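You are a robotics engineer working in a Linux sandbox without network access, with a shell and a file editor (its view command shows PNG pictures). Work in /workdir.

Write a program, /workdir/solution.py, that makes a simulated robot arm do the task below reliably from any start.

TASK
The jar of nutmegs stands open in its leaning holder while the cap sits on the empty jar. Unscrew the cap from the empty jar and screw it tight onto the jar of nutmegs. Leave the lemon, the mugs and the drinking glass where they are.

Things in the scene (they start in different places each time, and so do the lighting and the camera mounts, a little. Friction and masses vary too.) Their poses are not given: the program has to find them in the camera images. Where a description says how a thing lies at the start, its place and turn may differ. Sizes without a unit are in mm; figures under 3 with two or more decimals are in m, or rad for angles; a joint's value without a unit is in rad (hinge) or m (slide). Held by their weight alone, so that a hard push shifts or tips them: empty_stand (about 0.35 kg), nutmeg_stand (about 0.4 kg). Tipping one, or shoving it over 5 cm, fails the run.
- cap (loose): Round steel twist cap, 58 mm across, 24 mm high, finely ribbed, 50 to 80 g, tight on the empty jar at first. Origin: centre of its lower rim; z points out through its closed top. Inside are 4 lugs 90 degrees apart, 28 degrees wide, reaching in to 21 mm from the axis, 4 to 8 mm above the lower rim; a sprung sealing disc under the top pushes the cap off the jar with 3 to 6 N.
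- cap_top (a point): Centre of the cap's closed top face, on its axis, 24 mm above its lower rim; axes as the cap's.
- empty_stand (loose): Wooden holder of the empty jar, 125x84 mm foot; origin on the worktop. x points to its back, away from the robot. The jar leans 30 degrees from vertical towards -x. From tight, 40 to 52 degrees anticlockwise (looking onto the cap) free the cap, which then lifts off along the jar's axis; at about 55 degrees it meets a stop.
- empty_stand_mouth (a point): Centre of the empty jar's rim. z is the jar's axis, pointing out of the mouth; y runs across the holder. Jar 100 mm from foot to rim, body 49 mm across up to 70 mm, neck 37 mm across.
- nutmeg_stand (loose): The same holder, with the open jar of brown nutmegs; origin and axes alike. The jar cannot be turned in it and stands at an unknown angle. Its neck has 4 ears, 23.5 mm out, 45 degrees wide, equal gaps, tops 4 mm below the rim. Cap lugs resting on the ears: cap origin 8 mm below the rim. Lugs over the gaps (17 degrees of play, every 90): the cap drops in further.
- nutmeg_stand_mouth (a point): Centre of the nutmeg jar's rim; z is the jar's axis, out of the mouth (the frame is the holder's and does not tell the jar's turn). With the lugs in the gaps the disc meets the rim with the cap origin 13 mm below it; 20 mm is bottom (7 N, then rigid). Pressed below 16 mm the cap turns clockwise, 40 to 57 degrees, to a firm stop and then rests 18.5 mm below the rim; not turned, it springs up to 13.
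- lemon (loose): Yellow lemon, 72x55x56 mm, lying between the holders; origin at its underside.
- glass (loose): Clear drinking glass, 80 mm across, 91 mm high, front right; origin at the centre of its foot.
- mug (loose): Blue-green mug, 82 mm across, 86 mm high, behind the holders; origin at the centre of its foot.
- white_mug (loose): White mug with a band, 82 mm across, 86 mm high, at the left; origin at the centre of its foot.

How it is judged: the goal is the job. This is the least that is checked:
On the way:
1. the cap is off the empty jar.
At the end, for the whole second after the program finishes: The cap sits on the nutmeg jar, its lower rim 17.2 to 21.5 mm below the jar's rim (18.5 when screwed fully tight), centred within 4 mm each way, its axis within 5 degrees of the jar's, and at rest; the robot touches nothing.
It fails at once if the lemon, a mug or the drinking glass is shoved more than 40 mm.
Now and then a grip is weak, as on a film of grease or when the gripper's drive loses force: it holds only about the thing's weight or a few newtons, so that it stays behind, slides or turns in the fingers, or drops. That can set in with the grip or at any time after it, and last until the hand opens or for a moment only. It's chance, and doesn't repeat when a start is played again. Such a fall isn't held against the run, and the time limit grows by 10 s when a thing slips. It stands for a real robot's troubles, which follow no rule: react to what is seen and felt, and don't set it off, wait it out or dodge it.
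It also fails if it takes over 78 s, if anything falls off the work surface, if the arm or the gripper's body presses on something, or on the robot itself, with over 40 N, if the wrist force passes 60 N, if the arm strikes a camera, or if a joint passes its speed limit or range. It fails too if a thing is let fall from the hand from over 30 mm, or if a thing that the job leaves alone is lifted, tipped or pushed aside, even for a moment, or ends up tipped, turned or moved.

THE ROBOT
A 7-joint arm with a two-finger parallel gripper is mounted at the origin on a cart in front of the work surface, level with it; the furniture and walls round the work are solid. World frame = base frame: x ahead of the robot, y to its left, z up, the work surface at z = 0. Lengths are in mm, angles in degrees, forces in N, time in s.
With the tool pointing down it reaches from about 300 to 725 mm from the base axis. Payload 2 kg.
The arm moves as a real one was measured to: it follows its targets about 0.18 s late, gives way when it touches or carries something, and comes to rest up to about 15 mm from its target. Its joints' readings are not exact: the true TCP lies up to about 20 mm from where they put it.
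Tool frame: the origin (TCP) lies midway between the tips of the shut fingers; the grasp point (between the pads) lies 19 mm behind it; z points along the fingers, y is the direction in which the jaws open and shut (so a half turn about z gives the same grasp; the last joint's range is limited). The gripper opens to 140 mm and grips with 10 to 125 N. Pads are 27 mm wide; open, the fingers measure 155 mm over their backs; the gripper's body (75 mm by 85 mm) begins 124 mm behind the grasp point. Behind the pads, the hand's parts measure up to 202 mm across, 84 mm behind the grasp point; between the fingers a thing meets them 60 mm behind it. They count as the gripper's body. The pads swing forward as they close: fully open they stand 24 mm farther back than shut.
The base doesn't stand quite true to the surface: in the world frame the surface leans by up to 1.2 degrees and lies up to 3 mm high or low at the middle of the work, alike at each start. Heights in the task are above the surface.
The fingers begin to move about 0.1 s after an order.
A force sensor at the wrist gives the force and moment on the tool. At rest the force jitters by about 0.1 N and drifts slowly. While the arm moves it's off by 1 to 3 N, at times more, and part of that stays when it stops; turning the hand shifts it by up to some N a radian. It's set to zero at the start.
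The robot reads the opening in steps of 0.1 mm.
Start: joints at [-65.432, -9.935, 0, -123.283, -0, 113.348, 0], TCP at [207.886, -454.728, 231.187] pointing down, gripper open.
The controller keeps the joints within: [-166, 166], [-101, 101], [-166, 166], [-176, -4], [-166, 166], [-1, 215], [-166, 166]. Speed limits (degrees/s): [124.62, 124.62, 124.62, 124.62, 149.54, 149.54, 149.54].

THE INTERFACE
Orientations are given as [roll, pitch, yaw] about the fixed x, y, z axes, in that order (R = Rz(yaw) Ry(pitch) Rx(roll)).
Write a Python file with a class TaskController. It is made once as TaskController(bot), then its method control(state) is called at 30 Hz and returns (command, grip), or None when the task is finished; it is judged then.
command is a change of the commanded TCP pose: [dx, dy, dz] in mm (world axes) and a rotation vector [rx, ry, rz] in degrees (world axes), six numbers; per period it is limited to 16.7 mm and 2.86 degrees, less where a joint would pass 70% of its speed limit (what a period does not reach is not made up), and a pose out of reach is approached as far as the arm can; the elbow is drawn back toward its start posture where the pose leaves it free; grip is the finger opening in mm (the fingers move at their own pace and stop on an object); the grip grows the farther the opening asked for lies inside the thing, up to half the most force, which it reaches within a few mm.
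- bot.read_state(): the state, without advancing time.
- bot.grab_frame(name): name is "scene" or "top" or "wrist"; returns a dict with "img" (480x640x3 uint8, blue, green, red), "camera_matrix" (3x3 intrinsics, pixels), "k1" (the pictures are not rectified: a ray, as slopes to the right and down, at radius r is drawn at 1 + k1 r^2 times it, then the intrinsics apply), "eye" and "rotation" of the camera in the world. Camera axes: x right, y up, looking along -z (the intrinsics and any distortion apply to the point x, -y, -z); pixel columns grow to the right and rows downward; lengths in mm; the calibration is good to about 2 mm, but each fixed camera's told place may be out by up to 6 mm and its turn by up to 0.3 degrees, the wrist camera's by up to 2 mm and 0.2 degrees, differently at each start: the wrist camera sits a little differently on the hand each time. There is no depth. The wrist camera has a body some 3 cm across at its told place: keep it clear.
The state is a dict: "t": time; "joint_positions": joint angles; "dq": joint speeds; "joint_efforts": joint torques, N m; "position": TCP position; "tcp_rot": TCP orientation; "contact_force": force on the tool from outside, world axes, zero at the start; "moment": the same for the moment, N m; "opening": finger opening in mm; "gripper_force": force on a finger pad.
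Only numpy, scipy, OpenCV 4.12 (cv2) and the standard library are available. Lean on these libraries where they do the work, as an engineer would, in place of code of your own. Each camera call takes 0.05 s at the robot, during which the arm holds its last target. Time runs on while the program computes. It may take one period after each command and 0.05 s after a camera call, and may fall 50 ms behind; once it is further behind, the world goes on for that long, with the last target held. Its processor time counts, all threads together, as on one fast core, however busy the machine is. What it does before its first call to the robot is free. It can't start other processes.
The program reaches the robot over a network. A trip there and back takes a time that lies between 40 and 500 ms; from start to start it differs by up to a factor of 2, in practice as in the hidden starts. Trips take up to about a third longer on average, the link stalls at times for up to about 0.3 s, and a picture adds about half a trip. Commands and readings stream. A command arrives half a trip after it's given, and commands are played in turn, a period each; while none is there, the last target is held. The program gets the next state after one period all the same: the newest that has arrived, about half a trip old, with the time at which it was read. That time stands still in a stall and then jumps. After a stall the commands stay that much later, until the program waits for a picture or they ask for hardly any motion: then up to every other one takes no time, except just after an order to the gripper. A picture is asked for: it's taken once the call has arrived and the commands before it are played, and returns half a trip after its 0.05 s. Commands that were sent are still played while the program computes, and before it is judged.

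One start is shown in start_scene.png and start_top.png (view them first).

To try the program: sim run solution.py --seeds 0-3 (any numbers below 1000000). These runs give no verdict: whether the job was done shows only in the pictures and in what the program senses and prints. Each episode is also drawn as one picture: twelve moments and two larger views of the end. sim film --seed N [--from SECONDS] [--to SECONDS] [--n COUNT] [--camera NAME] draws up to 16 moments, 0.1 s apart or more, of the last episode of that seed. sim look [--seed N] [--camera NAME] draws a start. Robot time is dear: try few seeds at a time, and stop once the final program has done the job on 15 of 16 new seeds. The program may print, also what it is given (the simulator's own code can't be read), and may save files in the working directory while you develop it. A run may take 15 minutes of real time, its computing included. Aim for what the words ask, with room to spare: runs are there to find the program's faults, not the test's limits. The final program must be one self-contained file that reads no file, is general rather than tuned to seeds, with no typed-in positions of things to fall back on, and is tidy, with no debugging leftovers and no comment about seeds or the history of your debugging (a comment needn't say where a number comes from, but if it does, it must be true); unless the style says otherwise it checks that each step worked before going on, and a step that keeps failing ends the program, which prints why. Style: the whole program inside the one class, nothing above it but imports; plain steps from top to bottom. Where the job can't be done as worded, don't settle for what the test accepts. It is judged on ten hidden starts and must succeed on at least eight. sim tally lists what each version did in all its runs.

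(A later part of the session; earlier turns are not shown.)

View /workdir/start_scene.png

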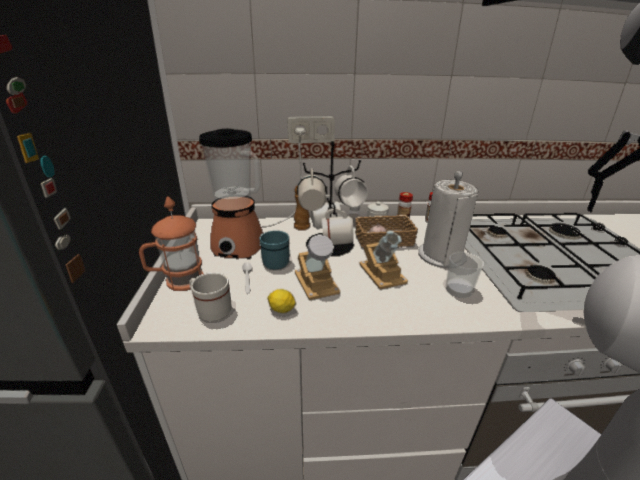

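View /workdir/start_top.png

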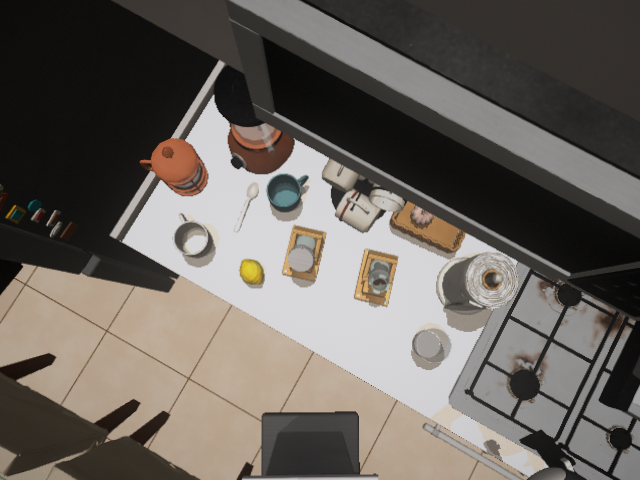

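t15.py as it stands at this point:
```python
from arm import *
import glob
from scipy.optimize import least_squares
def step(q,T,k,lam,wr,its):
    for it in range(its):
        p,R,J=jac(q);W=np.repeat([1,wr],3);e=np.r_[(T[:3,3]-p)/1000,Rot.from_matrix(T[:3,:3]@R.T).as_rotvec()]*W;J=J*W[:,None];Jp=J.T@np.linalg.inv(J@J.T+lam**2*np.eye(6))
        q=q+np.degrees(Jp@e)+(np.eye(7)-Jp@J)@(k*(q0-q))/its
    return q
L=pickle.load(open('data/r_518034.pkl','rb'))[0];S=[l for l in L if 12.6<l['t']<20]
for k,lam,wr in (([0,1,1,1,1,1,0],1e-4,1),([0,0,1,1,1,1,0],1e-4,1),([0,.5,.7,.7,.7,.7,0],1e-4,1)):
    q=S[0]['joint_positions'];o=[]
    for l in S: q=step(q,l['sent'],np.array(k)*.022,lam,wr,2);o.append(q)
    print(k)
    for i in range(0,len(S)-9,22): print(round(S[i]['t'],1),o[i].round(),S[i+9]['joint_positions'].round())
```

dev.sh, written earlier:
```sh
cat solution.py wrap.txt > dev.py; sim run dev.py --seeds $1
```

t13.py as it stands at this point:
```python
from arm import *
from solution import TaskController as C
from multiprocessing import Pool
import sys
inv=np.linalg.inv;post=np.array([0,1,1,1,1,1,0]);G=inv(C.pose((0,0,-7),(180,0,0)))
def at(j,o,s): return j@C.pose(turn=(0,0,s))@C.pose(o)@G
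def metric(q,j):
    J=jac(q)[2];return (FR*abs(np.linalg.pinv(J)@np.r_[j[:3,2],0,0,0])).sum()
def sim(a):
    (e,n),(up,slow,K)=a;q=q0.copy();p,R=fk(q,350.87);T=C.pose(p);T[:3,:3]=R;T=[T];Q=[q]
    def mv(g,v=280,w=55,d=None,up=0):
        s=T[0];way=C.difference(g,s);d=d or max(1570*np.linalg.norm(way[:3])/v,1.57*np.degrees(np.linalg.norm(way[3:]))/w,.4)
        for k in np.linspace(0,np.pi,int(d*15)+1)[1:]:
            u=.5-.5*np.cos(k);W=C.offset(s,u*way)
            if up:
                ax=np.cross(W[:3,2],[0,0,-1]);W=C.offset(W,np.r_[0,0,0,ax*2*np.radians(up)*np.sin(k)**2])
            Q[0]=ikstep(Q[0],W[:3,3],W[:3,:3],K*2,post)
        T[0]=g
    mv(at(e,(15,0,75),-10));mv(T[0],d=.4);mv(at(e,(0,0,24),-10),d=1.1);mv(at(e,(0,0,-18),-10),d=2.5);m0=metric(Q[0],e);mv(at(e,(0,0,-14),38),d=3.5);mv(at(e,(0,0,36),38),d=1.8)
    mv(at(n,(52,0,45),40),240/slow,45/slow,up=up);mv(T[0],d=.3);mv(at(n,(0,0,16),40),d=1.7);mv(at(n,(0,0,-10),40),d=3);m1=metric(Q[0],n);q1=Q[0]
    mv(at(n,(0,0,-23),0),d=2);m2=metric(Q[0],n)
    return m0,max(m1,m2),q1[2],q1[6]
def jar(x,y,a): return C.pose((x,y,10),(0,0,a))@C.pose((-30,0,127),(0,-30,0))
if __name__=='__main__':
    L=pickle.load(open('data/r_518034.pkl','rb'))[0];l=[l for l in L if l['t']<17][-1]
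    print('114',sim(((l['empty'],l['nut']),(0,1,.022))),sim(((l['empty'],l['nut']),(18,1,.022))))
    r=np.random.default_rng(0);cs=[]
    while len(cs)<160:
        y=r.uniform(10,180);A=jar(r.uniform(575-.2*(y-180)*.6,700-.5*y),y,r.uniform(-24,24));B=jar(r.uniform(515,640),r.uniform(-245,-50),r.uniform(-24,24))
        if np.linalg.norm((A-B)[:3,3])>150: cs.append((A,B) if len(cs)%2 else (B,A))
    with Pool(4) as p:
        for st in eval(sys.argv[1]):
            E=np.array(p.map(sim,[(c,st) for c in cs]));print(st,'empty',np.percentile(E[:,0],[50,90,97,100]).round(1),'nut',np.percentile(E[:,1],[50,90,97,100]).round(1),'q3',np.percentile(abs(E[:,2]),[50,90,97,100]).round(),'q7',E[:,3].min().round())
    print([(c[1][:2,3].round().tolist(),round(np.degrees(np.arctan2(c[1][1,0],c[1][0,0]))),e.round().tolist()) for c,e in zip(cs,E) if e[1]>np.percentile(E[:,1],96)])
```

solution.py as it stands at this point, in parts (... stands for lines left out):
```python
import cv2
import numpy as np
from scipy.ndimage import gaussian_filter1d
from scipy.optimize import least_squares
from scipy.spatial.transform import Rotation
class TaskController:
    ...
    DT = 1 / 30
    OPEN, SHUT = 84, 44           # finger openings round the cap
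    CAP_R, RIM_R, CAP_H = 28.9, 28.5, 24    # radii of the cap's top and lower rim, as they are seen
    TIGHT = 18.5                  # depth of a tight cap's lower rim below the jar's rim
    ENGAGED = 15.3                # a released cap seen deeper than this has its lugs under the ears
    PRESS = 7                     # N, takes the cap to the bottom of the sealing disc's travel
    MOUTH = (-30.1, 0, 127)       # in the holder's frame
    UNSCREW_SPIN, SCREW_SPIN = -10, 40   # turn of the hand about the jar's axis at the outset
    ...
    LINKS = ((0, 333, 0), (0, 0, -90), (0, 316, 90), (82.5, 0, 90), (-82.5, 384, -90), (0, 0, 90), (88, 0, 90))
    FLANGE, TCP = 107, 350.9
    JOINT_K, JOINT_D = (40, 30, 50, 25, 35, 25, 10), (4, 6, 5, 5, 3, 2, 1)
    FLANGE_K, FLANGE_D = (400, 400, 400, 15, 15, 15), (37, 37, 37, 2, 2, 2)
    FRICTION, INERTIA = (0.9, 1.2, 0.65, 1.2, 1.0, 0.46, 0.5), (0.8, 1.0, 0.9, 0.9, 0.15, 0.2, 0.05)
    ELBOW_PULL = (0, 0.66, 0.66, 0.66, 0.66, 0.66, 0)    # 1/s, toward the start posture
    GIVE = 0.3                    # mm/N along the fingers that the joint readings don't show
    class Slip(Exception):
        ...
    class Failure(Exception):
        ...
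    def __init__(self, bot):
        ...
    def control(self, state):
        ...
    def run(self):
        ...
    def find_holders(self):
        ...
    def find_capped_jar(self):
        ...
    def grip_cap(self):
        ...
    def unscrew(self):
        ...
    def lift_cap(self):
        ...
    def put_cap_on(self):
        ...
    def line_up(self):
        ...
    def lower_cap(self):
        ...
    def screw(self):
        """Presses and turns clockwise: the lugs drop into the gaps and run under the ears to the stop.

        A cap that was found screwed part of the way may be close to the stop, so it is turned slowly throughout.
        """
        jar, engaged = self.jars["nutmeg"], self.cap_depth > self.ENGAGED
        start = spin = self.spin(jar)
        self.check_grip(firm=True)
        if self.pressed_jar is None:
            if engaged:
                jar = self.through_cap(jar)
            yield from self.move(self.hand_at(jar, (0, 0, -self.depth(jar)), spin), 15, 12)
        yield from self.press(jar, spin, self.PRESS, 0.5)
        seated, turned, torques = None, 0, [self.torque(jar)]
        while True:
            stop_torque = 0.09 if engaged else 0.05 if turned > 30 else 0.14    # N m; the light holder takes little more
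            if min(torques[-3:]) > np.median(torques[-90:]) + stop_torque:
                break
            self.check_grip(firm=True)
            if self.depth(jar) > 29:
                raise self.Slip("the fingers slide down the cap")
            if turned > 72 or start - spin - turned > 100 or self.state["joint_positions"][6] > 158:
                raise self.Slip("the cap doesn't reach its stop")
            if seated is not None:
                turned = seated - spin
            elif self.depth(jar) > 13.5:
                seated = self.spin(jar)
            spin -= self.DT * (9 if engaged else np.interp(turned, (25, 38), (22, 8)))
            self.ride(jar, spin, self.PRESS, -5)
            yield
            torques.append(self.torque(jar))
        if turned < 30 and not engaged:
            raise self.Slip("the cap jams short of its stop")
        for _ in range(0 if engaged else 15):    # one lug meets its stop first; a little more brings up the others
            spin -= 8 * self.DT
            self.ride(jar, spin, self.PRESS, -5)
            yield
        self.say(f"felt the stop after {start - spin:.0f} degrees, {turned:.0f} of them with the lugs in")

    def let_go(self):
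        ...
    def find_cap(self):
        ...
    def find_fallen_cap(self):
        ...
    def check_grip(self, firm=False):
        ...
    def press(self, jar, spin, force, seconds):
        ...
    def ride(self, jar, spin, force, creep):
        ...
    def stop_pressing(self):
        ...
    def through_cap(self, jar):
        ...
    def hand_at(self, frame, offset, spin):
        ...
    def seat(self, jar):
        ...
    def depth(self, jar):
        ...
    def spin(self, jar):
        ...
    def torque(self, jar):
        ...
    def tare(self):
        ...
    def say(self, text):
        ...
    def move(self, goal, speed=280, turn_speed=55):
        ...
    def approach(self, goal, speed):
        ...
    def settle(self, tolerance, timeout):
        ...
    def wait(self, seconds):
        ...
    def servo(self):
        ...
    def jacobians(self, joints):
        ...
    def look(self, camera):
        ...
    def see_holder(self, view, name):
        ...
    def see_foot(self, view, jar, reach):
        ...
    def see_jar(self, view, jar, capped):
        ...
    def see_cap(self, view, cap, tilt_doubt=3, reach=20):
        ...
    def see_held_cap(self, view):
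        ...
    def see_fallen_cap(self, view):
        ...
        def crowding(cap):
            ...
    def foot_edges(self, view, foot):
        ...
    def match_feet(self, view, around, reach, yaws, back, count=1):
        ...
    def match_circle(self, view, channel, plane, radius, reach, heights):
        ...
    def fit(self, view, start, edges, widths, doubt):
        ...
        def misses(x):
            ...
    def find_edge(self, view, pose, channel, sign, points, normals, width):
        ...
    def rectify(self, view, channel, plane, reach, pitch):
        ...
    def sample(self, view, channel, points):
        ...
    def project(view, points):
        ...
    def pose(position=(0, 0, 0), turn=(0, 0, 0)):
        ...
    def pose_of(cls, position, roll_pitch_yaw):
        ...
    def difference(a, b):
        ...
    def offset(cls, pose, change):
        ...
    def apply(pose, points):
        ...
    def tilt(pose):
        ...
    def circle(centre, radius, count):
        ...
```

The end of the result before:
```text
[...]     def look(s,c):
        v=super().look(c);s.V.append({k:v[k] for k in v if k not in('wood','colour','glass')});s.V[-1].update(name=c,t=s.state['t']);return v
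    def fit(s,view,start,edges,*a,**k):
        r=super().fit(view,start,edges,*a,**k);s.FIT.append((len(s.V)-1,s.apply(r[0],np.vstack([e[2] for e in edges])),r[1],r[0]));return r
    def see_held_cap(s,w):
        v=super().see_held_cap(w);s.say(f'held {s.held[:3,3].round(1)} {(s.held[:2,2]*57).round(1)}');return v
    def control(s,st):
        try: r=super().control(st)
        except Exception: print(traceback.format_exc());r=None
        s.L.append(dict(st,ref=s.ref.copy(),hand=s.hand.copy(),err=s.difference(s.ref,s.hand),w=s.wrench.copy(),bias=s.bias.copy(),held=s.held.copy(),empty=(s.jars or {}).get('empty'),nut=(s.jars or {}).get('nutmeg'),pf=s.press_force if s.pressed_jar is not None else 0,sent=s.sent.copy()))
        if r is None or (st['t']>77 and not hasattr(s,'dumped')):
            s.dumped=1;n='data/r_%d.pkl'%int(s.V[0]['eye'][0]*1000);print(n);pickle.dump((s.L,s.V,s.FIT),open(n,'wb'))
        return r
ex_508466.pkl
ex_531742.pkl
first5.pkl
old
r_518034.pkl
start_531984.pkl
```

```bash
cd /workdir && sed -n 295,465p solution.py
```

```bash
cd /workdir && nproc; time OMP_NUM_THREADS=1 python3 t13.py "[(0,1,.014),(15,1,.014),(25,1,.014),(0,1.6,.014),(20,1.4,.014)]"
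```

```text
            yield from self.wait(0.2)
        self.grip = self.OPEN
        yield from self.wait(0.5)
        self.held = self.grasp
        yield from self.move(self.ref @ self.pose((0, 0, -max(65, 185 - self.ref[2, 3]))), 110)

    def find_cap(self):
        """Finds the released cap: on the nearer jar, on the other one, or else on the worktop."""
        near, far = sorted(self.jars, key=lambda name: np.linalg.norm((self.jars[name] - self.hand)[:3, 3]))
        for name, spin in ((near, np.clip(self.spin(self.jars[near]), -25, 25)), (near, 0), (far, 0)):
            yield from self.move(self.hand_at(self.jars[name], (0, 0, 50), spin), 240, 80)
            yield from self.settle(3, 0.3)
            view = self.look("wrist")
            jar = self.see_holder(view, name)
            cap = self.see_cap(view, jar @ self.pose((0, 0, -12)))
            if cap is not None:
                seat = np.linalg.inv(jar) @ cap
                self.cap, self.cap_depth = cap, -seat[2, 3]
                self.cap_on = name if self.cap_depth > (10 if name == "empty" else 5) and self.tilt(seat) < 10 else "rim"
                self.say(f"the cap is on the {name} jar: {self.cap_depth:.1f} mm deep, "
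                         f"{np.hypot(*seat[:2, 3]):.1f} mm off centre, {self.tilt(seat):.1f} degrees aslant")
                return
        yield from self.find_fallen_cap()

    def find_fallen_cap(self):
        """Finds the cap on the worktop, from afar and then from close by, and checks that it lies top up."""
        self.grip = 140
        yield from self.move(self.home, 350, 70)
        yield from self.settle(10, 0.5)
        cap = self.see_fallen_cap(self.look("top"))
        if cap is None:
            raise self.Failure("the cap is nowhere to be seen")
        self.grip = self.OPEN
        self.tare()
        yield from self.approach(self.hand_at(cap, (25, 0, 195), 0), 200)
        yield from self.settle(3, 0.5)
        view = self.look("wrist")
        self.cap, self.cap_on = self.see_cap(view, cap, reach=36), "worktop"
        if self.cap is None:
            raise self.Failure("the fallen cap doesn't lie flat")
        top = self.rectify(view, "colour", self.cap @ self.pose((0, 0, self.CAP_H)), (20, 20), 2).mean(2)
        if top[7:14, 7:14].mean() < 0.7 * np.percentile(top, 80):    # the dark sealing disc shows
            raise self.Failure("the fallen cap lies upside down")
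        self.say("the cap lies on the worktop")

    # ------------------------------------------------------------------ holding and pressing

    def check_grip(self, firm=False):
        if self.state["opening"] < 51:
            raise self.Slip("the cap isn't in the fingers")
        if firm and self.state["gripper_force"] < 15:
            raise self.Slip("the grip is weak")

    def press(self, jar, spin, force, seconds):
        """Brings the push along the jar's axis to the given force."""
        start = self.wrench[:3] @ jar[:3, 2]
        for now in np.linspace(start, force, round(seconds / self.DT)):
            self.ride(jar, spin, now, -5 if force > start else 0)
            yield

    def ride(self, jar, spin, force, creep):
        """One period with the cap on a jar: sets its turn, and the push along the axis instead of its height.

        creep (mm/s, outward) is the way the hand should be ready to give, against the joints' friction.
        """
        axis = jar[:3, 2]
        self.ref = self.hand_at(jar, (0, 0, self.seat(jar)[2, 3]), spin)
        self.trim = np.clip(self.trim + self.DT * (force - axis @ self.wrench[:3]), -2, 2.5)
        self.pressed_jar, self.press_spin, self.press_force, self.press_creep = jar, spin, force + self.trim, creep

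    def stop_pressing(self):
        jar, self.pressed_jar, self.trim = self.pressed_jar, None, 0.0
        self.ref = self.hand_at(jar, (0, 0, -self.depth(jar)), self.press_spin)
        self.last_ref = self.ref

    def through_cap(self, jar):
        """The jar's pose, shifted sideways to put its axis through the held cap."""
        x, y, _ = self.seat(jar)[:3, 3]
        return jar @ self.pose((x, y, 0))

    def hand_at(self, frame, offset, spin):
        """Hand pose that puts the held cap at an offset in the frame, turned by spin about its z."""
        return frame @ self.pose(turn=(0, 0, spin)) @ self.pose(offset) @ np.linalg.inv(self.held)

    def seat(self, jar):
        """The held cap's pose in the jar's frame, by the joint readings."""
        return np.linalg.inv(jar) @ self.hand @ self.held

    def depth(self, jar):
        """Of the held cap's lower rim below the jar's rim."""
        return -self.seat(jar)[2, 3] - self.GIVE * (self.wrench[:3] @ jar[:3, 2])

    def spin(self, jar):
        seat = self.seat(jar)
        return np.degrees(np.arctan2(seat[1, 0], seat[0, 0]))

    def torque(self, jar):
        return self.wrench[3:] @ jar[:3, 2]

    def tare(self):
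        self.zero = self.zero + self.wrench
        self.wrench = np.zeros(6)

    def say(self, text):
        print(f"{self.state['t']:5.1f} s  {text}")

    # ------------------------------------------------------------------ moving

    def move(self, goal, speed=280, turn_speed=55):
        """Straight, smooth move of the reference; the speeds are peaks."""
        start = self.ref
        way = self.difference(goal, start)
        shift, turn = way[:3] * 1000, np.degrees(way[3:])
        duration = max(1.57 * np.linalg.norm(shift) / speed, 1.57 * np.linalg.norm(turn) / turn_speed, 0.4)
        for share in 0.5 - 0.5 * np.cos(np.linspace(0, np.pi, int(duration / self.DT) + 1)[1:]):
            self.ref = self.offset(start, share * way)
            yield

    def approach(self, goal, speed):
        """A move of the open hand that ends at a touch."""
        for _ in self.move(goal, speed):
            if np.linalg.norm(self.wrench[:3]) > 7:
                self.ref = self.last_ref = self.hand
                raise self.Slip("the fingers met something on the way to the cap")
            yield

    def settle(self, tolerance, timeout):
        """Waits until the hand is within tolerance (mm) of the reference."""
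        yield from self.wait(0.15)
        for _ in range(round(timeout / self.DT)):
            if np.linalg.norm(self.ref[:3, 3] - self.hand[:3, 3]) < tolerance:
                return
            yield

    def wait(self, seconds):
        for _ in range(round(seconds / self.DT)):
            yield

    def servo(self):
        """Command that makes the soft, sticky arm follow the reference (works in m and rad).

        The target is set off from the reference by as much as the arm's springs need to overcome
        friction and damping and to exert the pressing force; a PI term takes up the rest.
        """
        step = self.difference(self.ref, self.last_ref)
        self.last_ref = self.ref
        keep, wrench, creep = np.eye(6), np.zeros(6), np.zeros(6)
        if self.pressed_jar is not None:
            axis = self.pressed_jar[:3, 2]
            keep[:3, :3] -= np.outer(axis, axis)
            wrench[:3], creep[:3] = -self.press_force * axis, self.press_creep / 1000 * axis
        step = keep @ step
        self.under_way.append(step)
        self.lag = 0.45 * (self.lag + self.under_way.pop(0))
        limit = np.repeat((0.005, 0.02), 3)
        error = np.clip(keep @ (self.difference(self.ref, self.hand) - self.lag - np.sum(self.under_way, 0)), -limit, limit)
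        if self.pressed_jar is None and np.linalg.norm(step[:3]) < 0.06 * self.DT:
            self.bias += 1.2 * self.DT * error

        joints = self.state["joint_positions"]
        jacobian, flange = self.jacobians(joints)
        inverse = np.linalg.pinv(jacobian)
        stiffness = np.diag(self.JOINT_K) + flange.T * self.FLANGE_K @ flange
        damping = np.diag(self.JOINT_D) + flange.T * self.FLANGE_D @ flange
        speeds = inverse @ step / self.DT
        accelerations = inverse @ (step - self.under_way[-2]) / self.DT ** 2
        drift = (np.eye(7) - inverse @ jacobian) @ (np.radians(self.posture - joints) * self.ELBOW_PULL)
        wanted = speeds + drift + inverse @ (2.5 * error + creep)
        self.sliding += 0.5 * (np.tanh(wanted / np.radians(0.3)) - self.sliding)
        torques = 0.9 * self.sliding * self.FRICTION + damping @ speeds + accelerations * self.INERTIA + jacobian.T @ wrench
        target = self.offset(self.ref, jacobian @ np.linalg.solve(stiffness, torques) + self.bias + 0.3 * error)
```

```text
4
114 (np.float64(31.042870024295933), np.float64(11.208021705161649), np.float64(-17.30710047365763), np.float64(-124.26010935490338)) (np.float64(31.042870024295933), np.float64(10.209307507485892), np.float64(-8.213001293472635), np.float64(-124.02708020357687))
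(0, 1, 0.014) empty [15.9 24.5 32.7 36.1] nut [15.4 26.5 28.7 32.9] q3 [13. 30. 36. 46.] q7 -126.0
(15, 1, 0.014) empty [15.9 24.5 32.7 36.1] nut [13.8 25.1 28.  30.4] q3 [ 9. 22. 28. 29.] q7 -127.0
(25, 1, 0.014) empty [15.9 24.5 32.7 36.1] nut [13.6 24.7 27.8 30.4] q3 [ 8. 19. 25. 27.] q7 -127.0
(0, 1.6, 0.014) empty [15.9 24.5 32.7 36.1] nut [15.  26.1 28.7 32.3] q3 [12. 26. 34. 37.] q7 -126.0
(20, 1.4, 0.014) empty [15.9 24.5 32.7 36.1] nut [13.7 24.7 28.  30.5] q3 [ 8. 20. 25. 27.] q7 -127.0
[([492.0, -169.0], -3, [9.0, 29.0, -25.0, -77.0]), ([540.0, -64.0], -20, [22.0, 30.0, 10.0, 3.0]), ([494.0, -150.0], -3, [36.0, 28.0, -23.0, -71.0]), ([499.0, -154.0], -5, [16.0, 28.0, -19.0, -71.0]), ([506.0, -133.0], 2, [11.0, 28.0, -24.0, -81.0]), ([516.0, -103.0], -1, [18.0, 27.0, -19.0, -65.0]), ([541.0, -70.0], -23, [14.0, 28.0, 13.0, 10.0])]

real	0m52.133s
user	3m14.761s
sys	0m0.316s
```

```bash
cd /workdir && OMP_NUM_THREADS=1 python3 t15.py | tail -12; cat > t16.py <<'E'
from t13 import *
L=pickle.load(open('data/r_518034.pkl','rb'))[0]
for l in L[:800:20]: print(round(l['t'],1),l['joint_positions'].round(),l['hand'][:3,3].round(),l['hand'][:3,2].round(2))
l=[l for l in L if l['t']<17][-1];print(l['empty'].round(2),l['nut'].round(2))
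for K in (.022,.015,.01):
  for up,sl in ((0,1),(15,1),(25,1),(0,1.6)): print(K,up,sl,np.round(sim(((l['empty'],l['nut']),(up,sl,K))),1))
E
OMP_NUM_THREADS=1 python3 t16.py
```

```text
19.6 [  11.    1.  -39. -137.   52.  153. -128.] [  62.  -10.  -90. -139.   28.  160. -111.]
[0, 0.5, 0.7, 0.7, 0.7, 0.7, 0]
12.6 [   1.  -21.   15. -157.  -33.  162.   20.] [  -0.  -19.   17. -155.  -34.  162.   22.]
13.4 [   8.  -25.   -8. -162.  -26.  169.  -11.] [   7.  -22.   -8. -160.  -28.  168.   -9.]
14.1 [  30.  -26.  -52. -151.  -10.  161.  -66.] [  28.  -25.  -50. -151.  -11.  162.  -64.]
14.8 [  38.  -24.  -66. -142.   -0.  156.  -87.] [  37.  -23.  -65. -143.    1.  155.  -86.]
15.8 [  47.  -17.  -76. -140.    9.  159.  -97.] [  44.  -17.  -73. -141.   12.  159.  -98.]
16.5 [  48.  -16.  -78. -140.   13.  159. -101.] [  47.  -14.  -76. -140.   18.  159. -103.]
17.4 [  52.  -14.  -81. -139.   18.  159. -105.] [  49.  -11.  -77. -140.   24.  159. -108.]
18.1 [  56.  -14.  -85. -139.   20.  160. -107.] [  54.   -9.  -82. -139.   29.  159. -112.]
18.9 [  61.  -16.  -89. -139.   21.  162. -106.] [  61.   -9.  -88. -139.   30.  159. -112.]
19.6 [  62.  -16.  -90. -140.   19.  163. -105.] [  62.  -10.  -90. -139.   28.  160. -111.]
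0.0 [ -65.  -10.    0. -123.   -0.  113.    0.] [ 208. -455.  232.] [ 0. -0. -1.]
1.0 [ -64.  -15.    1. -129.    1.  115.   -0.] [ 224. -424.  230.] [ 0.02 -0.02 -1.  ]
1.7 [ -55.  -32.    6. -146.    7.  122.    0.] [ 283. -308.  224.] [ 0.12 -0.07 -0.99]
2.3 [ -38.  -49.   16. -162.   16.  130.    8.] [ 364. -147.  211.] [ 0.26 -0.12 -0.96]
3.0 [ -23.  -47.   31. -164.   23.  144.   18.] [437.  -2. 199.] [ 0.4  -0.13 -0.91]
3.7 [ -19.  -38.   40. -160.   19.  154.   27.] [483.  89. 192.] [ 0.47 -0.11 -0.87]
4.5 [ -18.  -32.   39. -159.   10.  159.   33.] [497. 100. 183.] [ 0.49 -0.11 -0.87]
5.2 [ -25.  -23.   44. -157.   -1.  167.   41.] [523. 105. 149.] [ 0.5  -0.11 -0.86]
6.0 [ -28.  -20.   45. -156.  -10.  169.   47.] [532. 102. 139.] [ 0.5  -0.11 -0.86]
6.6 [ -38.  -14.   53. -155.  -23.  173.   57.] [544. 101. 114.] [ 0.5  -0.11 -0.86]
7.3 [ -39.  -13.   53. -154.  -26.  173.   60.] [548. 102. 114.] [ 0.51 -0.11 -0.86]
8.2 [ -38.  -13.   51. -153.  -32.  171.   65.] [547. 101. 114.] [ 0.5  -0.13 -0.85]
8.8 [ -34.  -12.   47. -152.  -38.  170.   62.] [547. 103. 114.] [ 0.5  -0.13 -0.85]
9.5 [ -28.  -11.   40. -152.  -43.  169.   53.] [547. 105. 115.] [ 0.51 -0.13 -0.85]
10.2 [ -22.  -10.   34. -152.  -47.  169.   42.] [546. 106. 116.] [ 0.51 -0.13 -0.85]
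10.8 [ -17.  -10.   29. -152.  -49.  168.   36.] [545. 105. 118.] [ 0.52 -0.13 -0.85]
11.7 [ -11.  -11.   24. -152.  -46.  167.   32.] [541. 104. 124.] [ 0.51 -0.13 -0.85]
12.3 [  -3.  -18.   18. -155.  -37.  163.   24.] [526. 109. 152.] [ 0.51 -0.13 -0.85]
13.0 [  -0.  -19.   16. -156.  -34.  162.   21.] [520. 109. 158.] [ 0.51 -0.12 -0.85]
13.7 [   8.  -22.  -10. -160.  -27.  168.  -12.] [528.   2. 167.] [ 0.52 -0.05 -0.85]
14.3 [  27.  -25.  -49. -152.  -11.  163.  -61.] [ 539. -138.  179.] [ 0.51  0.06 -0.86]
15.2 [  37.  -23.  -65. -143.    0.  155.  -86.] [ 545. -203.  179.] [ 0.49  0.13 -0.86]
15.9 [  42.  -18.  -71. -142.    9.  158.  -95.] [ 551. -223.  161.] [ 0.49  0.11 -0.86]
16.7 [  46.  -14.  -76. -140.   17.  159. -102.] [ 555. -241.  149.] [ 0.5   0.09 -0.86]
17.4 [  48.  -13.  -77. -140.   21.  159. -106.] [ 555. -238.  143.] [ 0.49  0.1  -0.87]
18.1 [  51.  -10.  -79. -139.   27.  159. -110.] [ 558. -237.  138.] [ 0.49  0.1  -0.87]
18.7 [  57.   -9.  -85. -139.   30.  159. -112.] [ 561. -237.  132.] [ 0.49  0.1  -0.87]
19.4 [  62.   -9.  -90. -139.   30.  160. -112.] [ 563. -236.  127.] [ 0.49  0.09 -0.87]
20.1 [  62.  -10.  -90. -139.   27.  160. -111.] [ 563. -234.  127.] [ 0.49  0.1  -0.87]
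20.7 [  63.  -11.  -91. -139.   26.  161. -100.] [ 564. -232.  124.] [ 0.49  0.1  -0.87]
21.4 [  65.  -11.  -93. -139.   26.  161.  -86.] [ 565. -235.  123.] [ 0.49  0.1  -0.87]
22.1 [  66.  -11.  -93. -139.   26.  161.  -71.] [ 565. -235.  122.] [ 0.49  0.1  -0.87]
22.7 [  67.  -11.  -95. -139.   26.  161.  -56.] [ 566. -234.  120.] [ 0.49  0.1  -0.87]
23.4 [  69.  -11.  -96. -139.   26.  162.  -42.] [ 570. -232.  120.] [ 0.5   0.1  -0.86]
24.1 [  70.  -12.  -97. -139.   25.  163.  -26.] [ 572. -234.  121.] [ 0.5   0.09 -0.86]
24.7 [  70.  -13.  -97. -139.   22.  163.  -17.] [ 572. -234.  120.] [ 0.5   0.09 -0.86]
25.4 [  68.  -13.  -95. -139.   19.  163.  -13.] [ 571. -235.  122.] [ 0.49  0.09 -0.87]
26.1 [  66.  -14.  -93. -139.   17.  163.  -11.] [ 570. -235.  124.] [ 0.49  0.09 -0.86]
26.7 [  43.  -14.  -73. -141.   13.  159.   -8.] [ 552. -243.  152.] [ 0.49  0.07 -0.87]
27.4 [  33.  -18.  -64. -141.   12.  155.  -15.] [ 543. -239.  179.] [ 0.5   0.11 -0.86]
[[ 8.5000e-01  1.6000e-01 -5.0000e-01  5.3343e+02]
 [-1.3000e-01  9.9000e-01  1.1000e-01  1.0230e+02]
 [ 5.1000e-01 -3.0000e-02  8.6000e-01  1.3623e+02]
 [ 0.0000e+00  0.0000e+00  0.0000e+00  1.0000e+00]] [[ 8.3000e-01 -2.7000e-01 -4.9000e-01  5.5671e+02]
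 [ 2.5000e-01  9.6000e-01 -9.0000e-02 -2.3984e+02]
 [ 5.0000e-01 -5.0000e-02  8.7000e-01  1.3637e+02]
 [ 0.0000e+00  0.0000e+00  0.0000e+00  1.0000e+00]]
0.022 0 1 [  31.    11.2  -17.3 -124.3]
0.022 15 1 [  31.    10.3   -8.9 -124. ]
0.022 25 1 [  31.    10.1   -7.1 -124. ]
0.022 0 1.6 [  31.    10.8  -13.8 -124.2]
0.015 0 1 [  33.5   12.8  -29.1 -124.6]
0.015 15 1 [  33.5   10.8  -13.8 -124.2]
0.015 25 1 [  33.5   10.5  -10.8 -124.1]
0.015 0 1.6 [  33.5   12.2  -24.7 -124.5]
0.01 0 1 [  30.    14.3  -37.8 -124.9]
0.01 15 1 [  30.    11.2  -16.9 -124.3]
0.01 25 1 [  30.    10.7  -12.8 -124.1]
0.01 0 1.6 [  30.    13.7  -34.4 -124.8]
```

```bash
cd /workdir && cat > t17.py <<'E'
from t13 import *
from t15 import step
L=pickle.load(open('data/r_518034.pkl','rb'))[0]
for k in ([0,.5,.7,.7,.7,.7,0],[0,1,1,1,1,1,0],[0,.7,.7,.7,.7,.7,0],[0,.5,.5,.5,.5,.5,0]):
  for key in ('sent','ref'):
    q=q0.copy();o=[]
    for l in L: q=step(q,l[key],np.array(k)*.022,1e-4,1,2);o.append(q)
    Q=np.array([l['joint_positions'] for l in L]);o=np.array(o)
    print(k,key,(o[:-9]-Q[9:]).std(0).round(1))
    for i in (120,240,360,420,560): print('  ',round(L[i]['t'],1),o[i].round(),Q[i+9].round())
E
OMP_NUM_THREADS=1 python3 t17.py | tail -48
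```

```text
[0, 0.5, 0.7, 0.7, 0.7, 0.7, 0] sent [4.5 2.  4.7 1.3 2.8 0.9 2.7]
   4.5 [ -24.  -24.   44. -156.    2.  165.   39.] [ -23.  -25.   43. -158.    3.  164.   38.]
   8.8 [ -35.  -10.   48. -151.  -37.  170.   53.] [ -31.  -11.   44. -152.  -40.  169.   58.]
   13.0 [  -0.  -24.   12. -160.  -27.  166.    7.] [   2.  -21.    9. -158.  -33.  165.   12.]
   15.2 [  37.  -21.  -65. -142.    6.  156.  -91.] [  37.  -22.  -65. -143.    3.  156.  -88.]
   20.1 [  62.  -15.  -90. -140.   23.  162. -108.] [  62.  -11.  -90. -139.   26.  160. -108.]
[0, 0.5, 0.7, 0.7, 0.7, 0.7, 0] ref [25.2  5.2 25.4  1.2  9.5  2.8  7. ]
   4.5 [ -20.  -28.   40. -158.    5.  162.   37.] [ -23.  -25.   43. -158.    3.  164.   38.]
   8.8 [ -37.  -13.   50. -153.  -35.  171.   55.] [ -31.  -11.   44. -152.  -40.  169.   58.]
   13.0 [  -4.  -21.   18. -157.  -29.  165.   14.] [   2.  -21.    9. -158.  -33.  165.   12.]
   15.2 [  34.  -21.  -62. -143.    7.  155.  -91.] [  37.  -22.  -65. -143.    3.  156.  -88.]
   20.1 [  17.    1.  -45. -137.   48.  154. -125.] [  62.  -11.  -90. -139.   26.  160. -108.]
[0, 1, 1, 1, 1, 1, 0] sent [31.   5.2 31.2  1.6 12.6  3.3  9.3]
   4.5 [ -20.  -22.   38. -156.   -6.  165.   45.] [ -23.  -25.   43. -158.    3.  164.   38.]
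   8.8 [ -20.   -8.   32. -150.  -46.  167.   60.] [ -31.  -11.   44. -152.  -40.  169.   58.]
   13.0 [   5.  -23.    6. -160.  -33.  165.   12.] [   2.  -21.    9. -158.  -33.  165.   12.]
   15.2 [  36.  -20.  -65. -142.    7.  156.  -92.] [  37.  -22.  -65. -143.    3.  156.  -88.]
   20.1 [   4.    1.  -31. -137.   52.  153. -128.] [  62.  -11.  -90. -139.   26.  160. -108.]
[0, 1, 1, 1, 1, 1, 0] ref [31.   5.  31.3  1.2 10.9  2.6  8.2]
   4.5 [ -16.  -27.   35. -158.   -2.  163.   42.] [ -23.  -25.   43. -158.    3.  164.   38.]
   8.8 [ -23.  -10.   35. -151.  -45.  168.   63.] [ -31.  -11.   44. -152.  -40.  169.   58.]
   13.0 [   2.  -20.   11. -157.  -35.  163.   18.] [   2.  -21.    9. -158.  -33.  165.   12.]
   15.2 [  34.  -21.  -62. -143.    7.  155.  -91.] [  37.  -22.  -65. -143.    3.  156.  -88.]
   20.1 [  -1.    1.  -26. -137.   47.  154. -124.] [  62.  -11.  -90. -139.   26.  160. -108.]
[0, 0.7, 0.7, 0.7, 0.7, 0.7, 0] sent [4.2 2.  4.3 1.3 2.7 0.9 2.7]
   4.5 [ -24.  -24.   43. -156.    1.  165.   40.] [ -23.  -25.   43. -158.    3.  164.   38.]
   8.8 [ -34.  -10.   47. -151.  -38.  169.   54.] [ -31.  -11.   44. -152.  -40.  169.   58.]
   13.0 [   0.  -24.   11. -160.  -27.  166.    7.] [   2.  -21.    9. -158.  -33.  165.   12.]
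   15.2 [  37.  -21.  -65. -142.    6.  156.  -91.] [  37.  -22.  -65. -143.    3.  156.  -88.]
   20.1 [  62.  -15.  -90. -140.   23.  162. -108.] [  62.  -11.  -90. -139.   26.  160. -108.]
[0, 0.7, 0.7, 0.7, 0.7, 0.7, 0] ref [25.3  5.2 25.5  1.2  9.6  2.8  7.1]
   4.5 [ -20.  -28.   40. -158.    5.  163.   37.] [ -23.  -25.   43. -158.    3.  164.   38.]
   8.8 [ -36.  -12.   49. -152.  -36.  170.   56.] [ -31.  -11.   44. -152.  -40.  169.   58.]
   13.0 [  -4.  -21.   18. -157.  -29.  165.   14.] [   2.  -21.    9. -158.  -33.  165.   12.]
   15.2 [  34.  -21.  -62. -143.    7.  155.  -91.] [  37.  -22.  -65. -143.    3.  156.  -88.]
   20.1 [  17.    1.  -45. -137.   48.  154. -125.] [  62.  -11.  -90. -139.   26.  160. -108.]
[0, 0.5, 0.5, 0.5, 0.5, 0.5, 0] sent [ 9.6  2.1 10.   1.4  6.2  1.1  4.8]
   4.5 [ -26.  -25.   47. -156.    6.  165.   36.] [ -23.  -25.   43. -158.    3.  164.   38.]
   8.8 [ -42.  -13.   56. -152.  -29.  171.   47.] [ -31.  -11.   44. -152.  -40.  169.   58.]
   13.0 [  -4.  -24.   16. -161.  -21.  167.    3.] [   2.  -21.    9. -158.  -33.  165.   12.]
   15.2 [  36.  -20.  -64. -142.    7.  156.  -92.] [  37.  -22.  -65. -143.    3.  156.  -88.]
   20.1 [  62.  -15.  -90. -140.   23.  162. -108.] [  62.  -11.  -90. -139.   26.  160. -108.]
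[0, 0.5, 0.5, 0.5, 0.5, 0.5, 0] ref [20.9  5.5 21.1  1.4  9.5  3.1  6.9]
   4.5 [ -22.  -29.   43. -158.   10.  162.   33.] [ -23.  -25.   43. -158.    3.  164.   38.]
   8.8 [ -42.  -15.   56. -153.  -26.  172.   49.] [ -31.  -11.   44. -152.  -40.  169.   58.]
   13.0 [  -9.  -21.   23. -158.  -23.  165.   10.] [   2.  -21.    9. -158.  -33.  165.   12.]
   15.2 [  33.  -20.  -61. -143.    9.  155.  -92.] [  37.  -22.  -65. -143.    3.  156.  -88.]
   20.1 [  29.    1.  -57. -137.   48.  154. -125.] [  62.  -11.  -90. -139.   26.  160. -108.]
```

```bash
cd /workdir && sed -i 's/;mv(T\[0\],d=.3);mv(at(n,(0,0,16),40),d=1.7)/;qq=Q[0];mv(T[0],d=.3);mv(at(n,(0,0,16),40),d=1.7)/; s/return m0,max(m1,m2),q1\[2\],q1\[6\]/return m0,max(m1,m2),qq[2],q1[6]/' t13.py && OMP_NUM_THREADS=1 python3 t16.py | tail -12;  OMP_NUM_THREADS=1 python3 t13.py "[(0,1,.015),(10,1,.015),(15,1,.015),(20,1,.015),(25,1,.015),(20,1.3,.015)]"
```

```text
0.022 0 1 [  31.    11.2  -56.8 -124.3]
0.022 15 1 [  31.    10.3  -34.1 -124. ]
0.022 25 1 [  31.    10.1  -27.  -124. ]
0.022 0 1.6 [  31.    10.8  -50.  -124.2]
0.015 0 1 [  33.5   12.8  -56.9 -124.6]
0.015 15 1 [  33.5   10.8  -32.6 -124.2]
0.015 25 1 [  33.5   10.5  -25.3 -124.1]
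0.015 0 1.6 [  33.5   12.2  -52.6 -124.5]
0.01 0 1 [  30.    14.3  -54.3 -124.9]
0.01 15 1 [  30.    11.2  -28.5 -124.3]
0.01 25 1 [  30.    10.7  -21.1 -124.1]
0.01 0 1.6 [  30.    13.7  -51.8 -124.8]
114 (np.float64(31.042870024295933), np.float64(11.208021705161649), np.float64(-56.81082673580517), np.float64(-124.26010935490338)) (np.float64(31.042870024295933), np.float64(10.209307507485892), np.float64(-31.500334133877463), np.float64(-124.02708020357687))
(0, 1, 0.015) empty [15.7 24.5 30.6 35.2] nut [15.2 26.  28.7 32.3] q3 [23. 49. 63. 73.] q7 -126.0
(10, 1, 0.015) empty [15.7 24.5 30.6 35.2] nut [13.9 25.1 27.9 30.3] q3 [18. 31. 38. 47.] q7 -126.0
(15, 1, 0.015) empty [15.7 24.5 30.6 35.2] nut [13.7 24.8 27.9 30.3] q3 [17. 27. 33. 40.] q7 -127.0
(20, 1, 0.015) empty [15.7 24.5 30.6 35.2] nut [13.6 24.8 27.9 30.4] q3 [16. 24. 29. 37.] q7 -127.0
(25, 1, 0.015) empty [15.7 24.5 30.6 35.2] nut [13.6 24.6 27.7 30.4] q3 [15. 22. 26. 35.] q7 -127.0
(20, 1.3, 0.015) empty [15.7 24.5 30.6 35.2] nut [13.6 24.7 27.9 30.4] q3 [16. 23. 27. 36.] q7 -127.0
[([492.0, -169.0], -3, [9.0, 29.0, -17.0, -77.0]), ([540.0, -64.0], -20, [21.0, 30.0, 0.0, 3.0]), ([494.0, -150.0], -3, [34.0, 28.0, -16.0, -71.0]), ([499.0, -154.0], -5, [16.0, 28.0, -8.0, -71.0]), ([506.0, -133.0], 2, [12.0, 28.0, -14.0, -81.0]), ([516.0, -103.0], -1, [17.0, 27.0, -11.0, -65.0]), ([541.0, -70.0], -23, [15.0, 28.0, 8.0, 10.0])]
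```

```bash
cd /workdir && python3 - <<'E'
s=open('solution.py').read()
def rep(a,b):
    global s
    assert s.count(a)==1,a
    s=s.replace(a,b)
rep('''        """Straight, smooth move of the reference; the speeds are peaks."""
''','''        """Straight, smooth move of the reference; the speeds are peaks.

        On a long way the hand leans less in the middle, which keeps the elbow from swinging out.
        """
''')
rep('''        for share in 0.5 - 0.5 * np.cos(np.linspace(0, np.pi, int(duration / self.DT) + 1)[1:]):
            self.ref = self.offset(start, share * way)
''','''        upright = np.interp(np.linalg.norm(shift), (100, 300), (0, 0.5))
        for phase in np.linspace(0, np.pi, int(duration / self.DT) + 1)[1:]:
            on_way = self.offset(start, np.sin(phase / 2) ** 2 * way)
            righting = upright * np.sin(phase) ** 2 * np.cross(on_way[:3, 2], (0, 0, -1))
            self.ref = self.offset(on_way, np.r_[0, 0, 0, righting])
''')
rep("-2, 2.5)","-2, 7)")
rep('''        seated, turned, torques = None, 0, [self.torque(jar)]
''','''        seated, turned, waited, torques = None, 0, 0, [self.torque(jar)]
''')
rep('''            if seated is not None:
                turned''','''            if waited > 5:
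                raise self.Slip("the cap can't be pressed down")
            if seated is not None:
                turned''')
rep('''            spin -= self.DT * (9 if engaged else np.interp(turned, (25, 38), (22, 8)))
''','''            pace = np.interp(self.wrench[:3] @ jar[:3, 2], (3.5, 5.5), (0, 1))    # unpressed, the lugs would pass the gaps
            waited += self.DT * (1 - pace)
            spin -= self.DT * pace * (9 if engaged else np.interp(turned, (25, 38), (22, 8)))
''')
rep('''                self.cap_on = name if self.cap_depth > (10 if name == "empty" else 5) and self.tilt(seat) < 10 else "rim"
''','''                square = np.hypot(*seat[:2, 3]) < 6 and self.tilt(seat) < 10
                self.cap_on = name if square and self.cap_depth > (10 if name == "empty" else 5) else "rim"
''')
open('solution.py','w').write(s)
t=open('t13.py').read()
t=t.replace("mv(at(e,(15,0,75),-10));","mv(at(e,(15,0,75),-10),up=U0);qe=Q[0];").replace("(up,slow,K)=a","(up,slow,K,U0)=a").replace("qq[2],q1[6]","qe[2],q1[6]").replace("(0,1,.022)","(0,1,.022,0)").replace("(18,1,.022)","(18,1,.022,15)")
open('t18.py','w').write(t)
E
OMP_NUM_THREADS=1 python3 t18.py "[(15,1,.015,0),(15,1,.015,15)]"; cat pl.py
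```

```bash
cd /workdir && mv data/r_518034.pkl data/old/s114_v16.pkl; sh dev.sh 114,107,103; ls -t data | head
```

```text
114 (np.float64(31.042870024295933), np.float64(11.208021705161649), np.float64(35.70835950403287), np.float64(-124.26010935490338)) (np.float64(30.789055998071504), np.float64(10.21124728948588), np.float64(35.165530699787), np.float64(-124.02754936955688))
(15, 1, 0.015, 0) empty [15.7 24.5 30.6 35.2] nut [13.7 24.8 27.9 30.3] q3 [18. 42. 52. 60.] q7 -127.0
(15, 1, 0.015, 15) empty [15.3 24.5 30.1 34.9] nut [13.7 24.9 27.9 30.3] q3 [18. 40. 48. 56.] q7 -127.0
[([492.0, -169.0], -3, [9.0, 29.0, 22.0, -77.0]), ([540.0, -64.0], -20, [20.0, 30.0, 40.0, 4.0]), ([494.0, -150.0], -3, [33.0, 28.0, 35.0, -70.0]), ([499.0, -154.0], -5, [16.0, 28.0, 13.0, -71.0]), ([506.0, -133.0], 2, [12.0, 28.0, 18.0, -81.0]), ([516.0, -103.0], -1, [17.0, 28.0, 39.0, -65.0]), ([541.0, -70.0], -23, [14.0, 28.0, 15.0, 9.0])]
from lib import *
import sys
L,V,FIT=pickle.load(open(sys.argv[1],'rb'))
lo,hi=(float(sys.argv[2]),float(sys.argv[3])) if len(sys.argv)>2 else (0,99)
L=[l for l in L if lo<=l['t']<=hi];t=np.array([l['t'] for l in L]);inv=np.linalg.inv
J=[min((l['empty'],l['nut']),key=lambda j:np.linalg.norm(j[:3,3]-l['hand'][:3,3])) for l in L]
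C=np.array([inv(j)@l['hand']@l['held'] for j,l in zip(J,L)])
plot(t,[('cap xy in jar',np.clip(C[:,:2,3],-5,5)),('cap z',np.clip(C[:,2,3],-30,20)),('spin',np.degrees(np.arctan2(C[:,1,0],C[:,0,0]))),('tilt',np.clip(C[:,:2,2]*57,-3,3)),
('F jar, press',[np.r_[l['w'][:3]@j[:3,:3],l['pf']] for j,l in zip(J,L)]),('Mz',[l['w'][3:]@j[:3,2] for j,l in zip(J,L)]),('err',np.clip([l['err'][:3]@j[:3,:3]*1e3 for j,l in zip(J,L)],-6,6)),('open,gf',[[l['opening'],l['gripper_force']] for l in L])],'p.png',h=180)
ims=[]
for i,v in enumerate(V):
    if v['name']!='wrist' or not lo<=v['t']<=hi or i<2: continue
    z=2;o=np.array([170,80]);im=cv2.warpAffine(v['img'],np.array([[z,0,-o[0]*z],[0,z,-o[1]*z]],float),(520,700),flags=cv2.INTER_CUBIC);y=40
    fits=[f for f in FIT if f[0]==i]
    for k,(_,P,sh,T) in enumerate(fits):
        for p in proj(v,P): cv2.circle(im,tuple(((p-o)*z).round().astype(int)),1,[(0,255,0),(0,0,255),(255,0,0)][k%3],-1)
        cv2.putText(im,'%.2f'%sh,(5,y),0,.6,(255,0,255),2);y+=20
    cv2.putText(im,'%.1f'%v['t'],(5,20),0,.6,(0,255,255),2);ims.append(im)
while len(ims)%4: ims.append(ims[0]*0)
cv2.imwrite('v.png',np.vstack([np.hstack(ims[i:i+4]) for i in range(0,len(ims),4)]))
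```

```text
seed 114: ran (31.42 s, 0.22 s of it while the program computed)
  peaks (forces smoothed over 0.04 s; joint_speed as a share of its limit): {'wrist_N': 8.05, 'joint_speed': 0.64}
  printed:
      7.5 s  held [-3.  -0.3 -5.5] [0.5 0.9]
     10.9 s  held [-3.1 -0.2 -5.6] [0.6 0.5]
     10.9 s  unscrewed by 43 degrees
     12.8 s  the cap is lifted off
     15.0 s  held [-2.9 -0.4 -5.5] [0.3 0.8]
     16.5 s  held [-3.  -0.2 -5.6] [0.5 0.4]
     26.7 s  felt the stop after 100 degrees, 51 of them with the lugs in
     29.6 s  the cap is on the nutmeg jar: 17.9 mm deep, 0.9 mm off centre, 1.7 degrees aslant
     29.6 s  done: the cap is tight on the jar of nutmegs
    data/r_518034.pkl
seed 107: ran (30.06 s, 0.28 s of it while the program computed)
  peaks (forces smoothed over 0.04 s; joint_speed as a share of its limit): {'wrist_N': 7.66, 'joint_speed': 0.53}
  printed:
      7.9 s  held [ 1.2 -0.4 -5.4] [0.1 0. ]
     11.5 s  held [ 1.2 -0.4 -5.2] [ 0.3 -0.3]
     11.5 s  unscrewed by 48 degrees
     13.4 s  the cap is lifted off
     14.8 s  held [ 1.6 -0.7 -4.5] [-0.2  0.4]
     16.2 s  held [ 1.4 -0.6 -4.7] [0.1 0.1]
     25.8 s  felt the stop after 91 degrees, 49 of them with the lugs in
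     28.5 s  the cap is on the nutmeg jar: 16.2 mm deep, 0.5 mm off centre, 2.5 degrees aslant
     28.5 s  done: the cap is tight on the jar of nutmegs
    data/r_508673.pkl
seed 103: ran (32.9 s, 0.16 s of it while the program computed)
  peaks (forces smoothed over 0.04 s; joint_speed as a share of its limit): {'wrist_N': 9.14, 'joint_speed': 0.48}
  printed:
      7.6 s  held [-2.7 -1.2 -5.2] [0.4 1. ]
     11.2 s  held [-2.6 -1.2 -4.5] [0.3 0.8]
     11.2 s  unscrewed by 46 degrees
     13.1 s  the cap is lifted off
     14.7 s  held [-2.5 -1.4 -4.7] [-0.1  1.4]
     16.5 s  held [-2.4 -1.3 -4.7] [0.1 0.9]
     27.8 s  felt the stop after 105 degrees, 51 of them with the lugs in
     31.1 s  the cap is on the nutmeg jar: 20.4 mm deep, 0.9 mm off centre, 1.0 degrees aslant
     31.1 s  done: the cap is tight on the jar of nutmegs
    data/r_518146.pkl
seed 103 drawn, picture: /workdir/pics/film_44_103.png
seed 107 drawn, picture: /workdir/pics/film_44_107.png
seed 114 drawn, picture: /workdir/pics/film_44_114.png
3 run
r_518146.pkl
r_518034.pkl
r_508673.pkl
old
first5.pkl
ex_531742.pkl
ex_508466.pkl
start_531984.pkl
```

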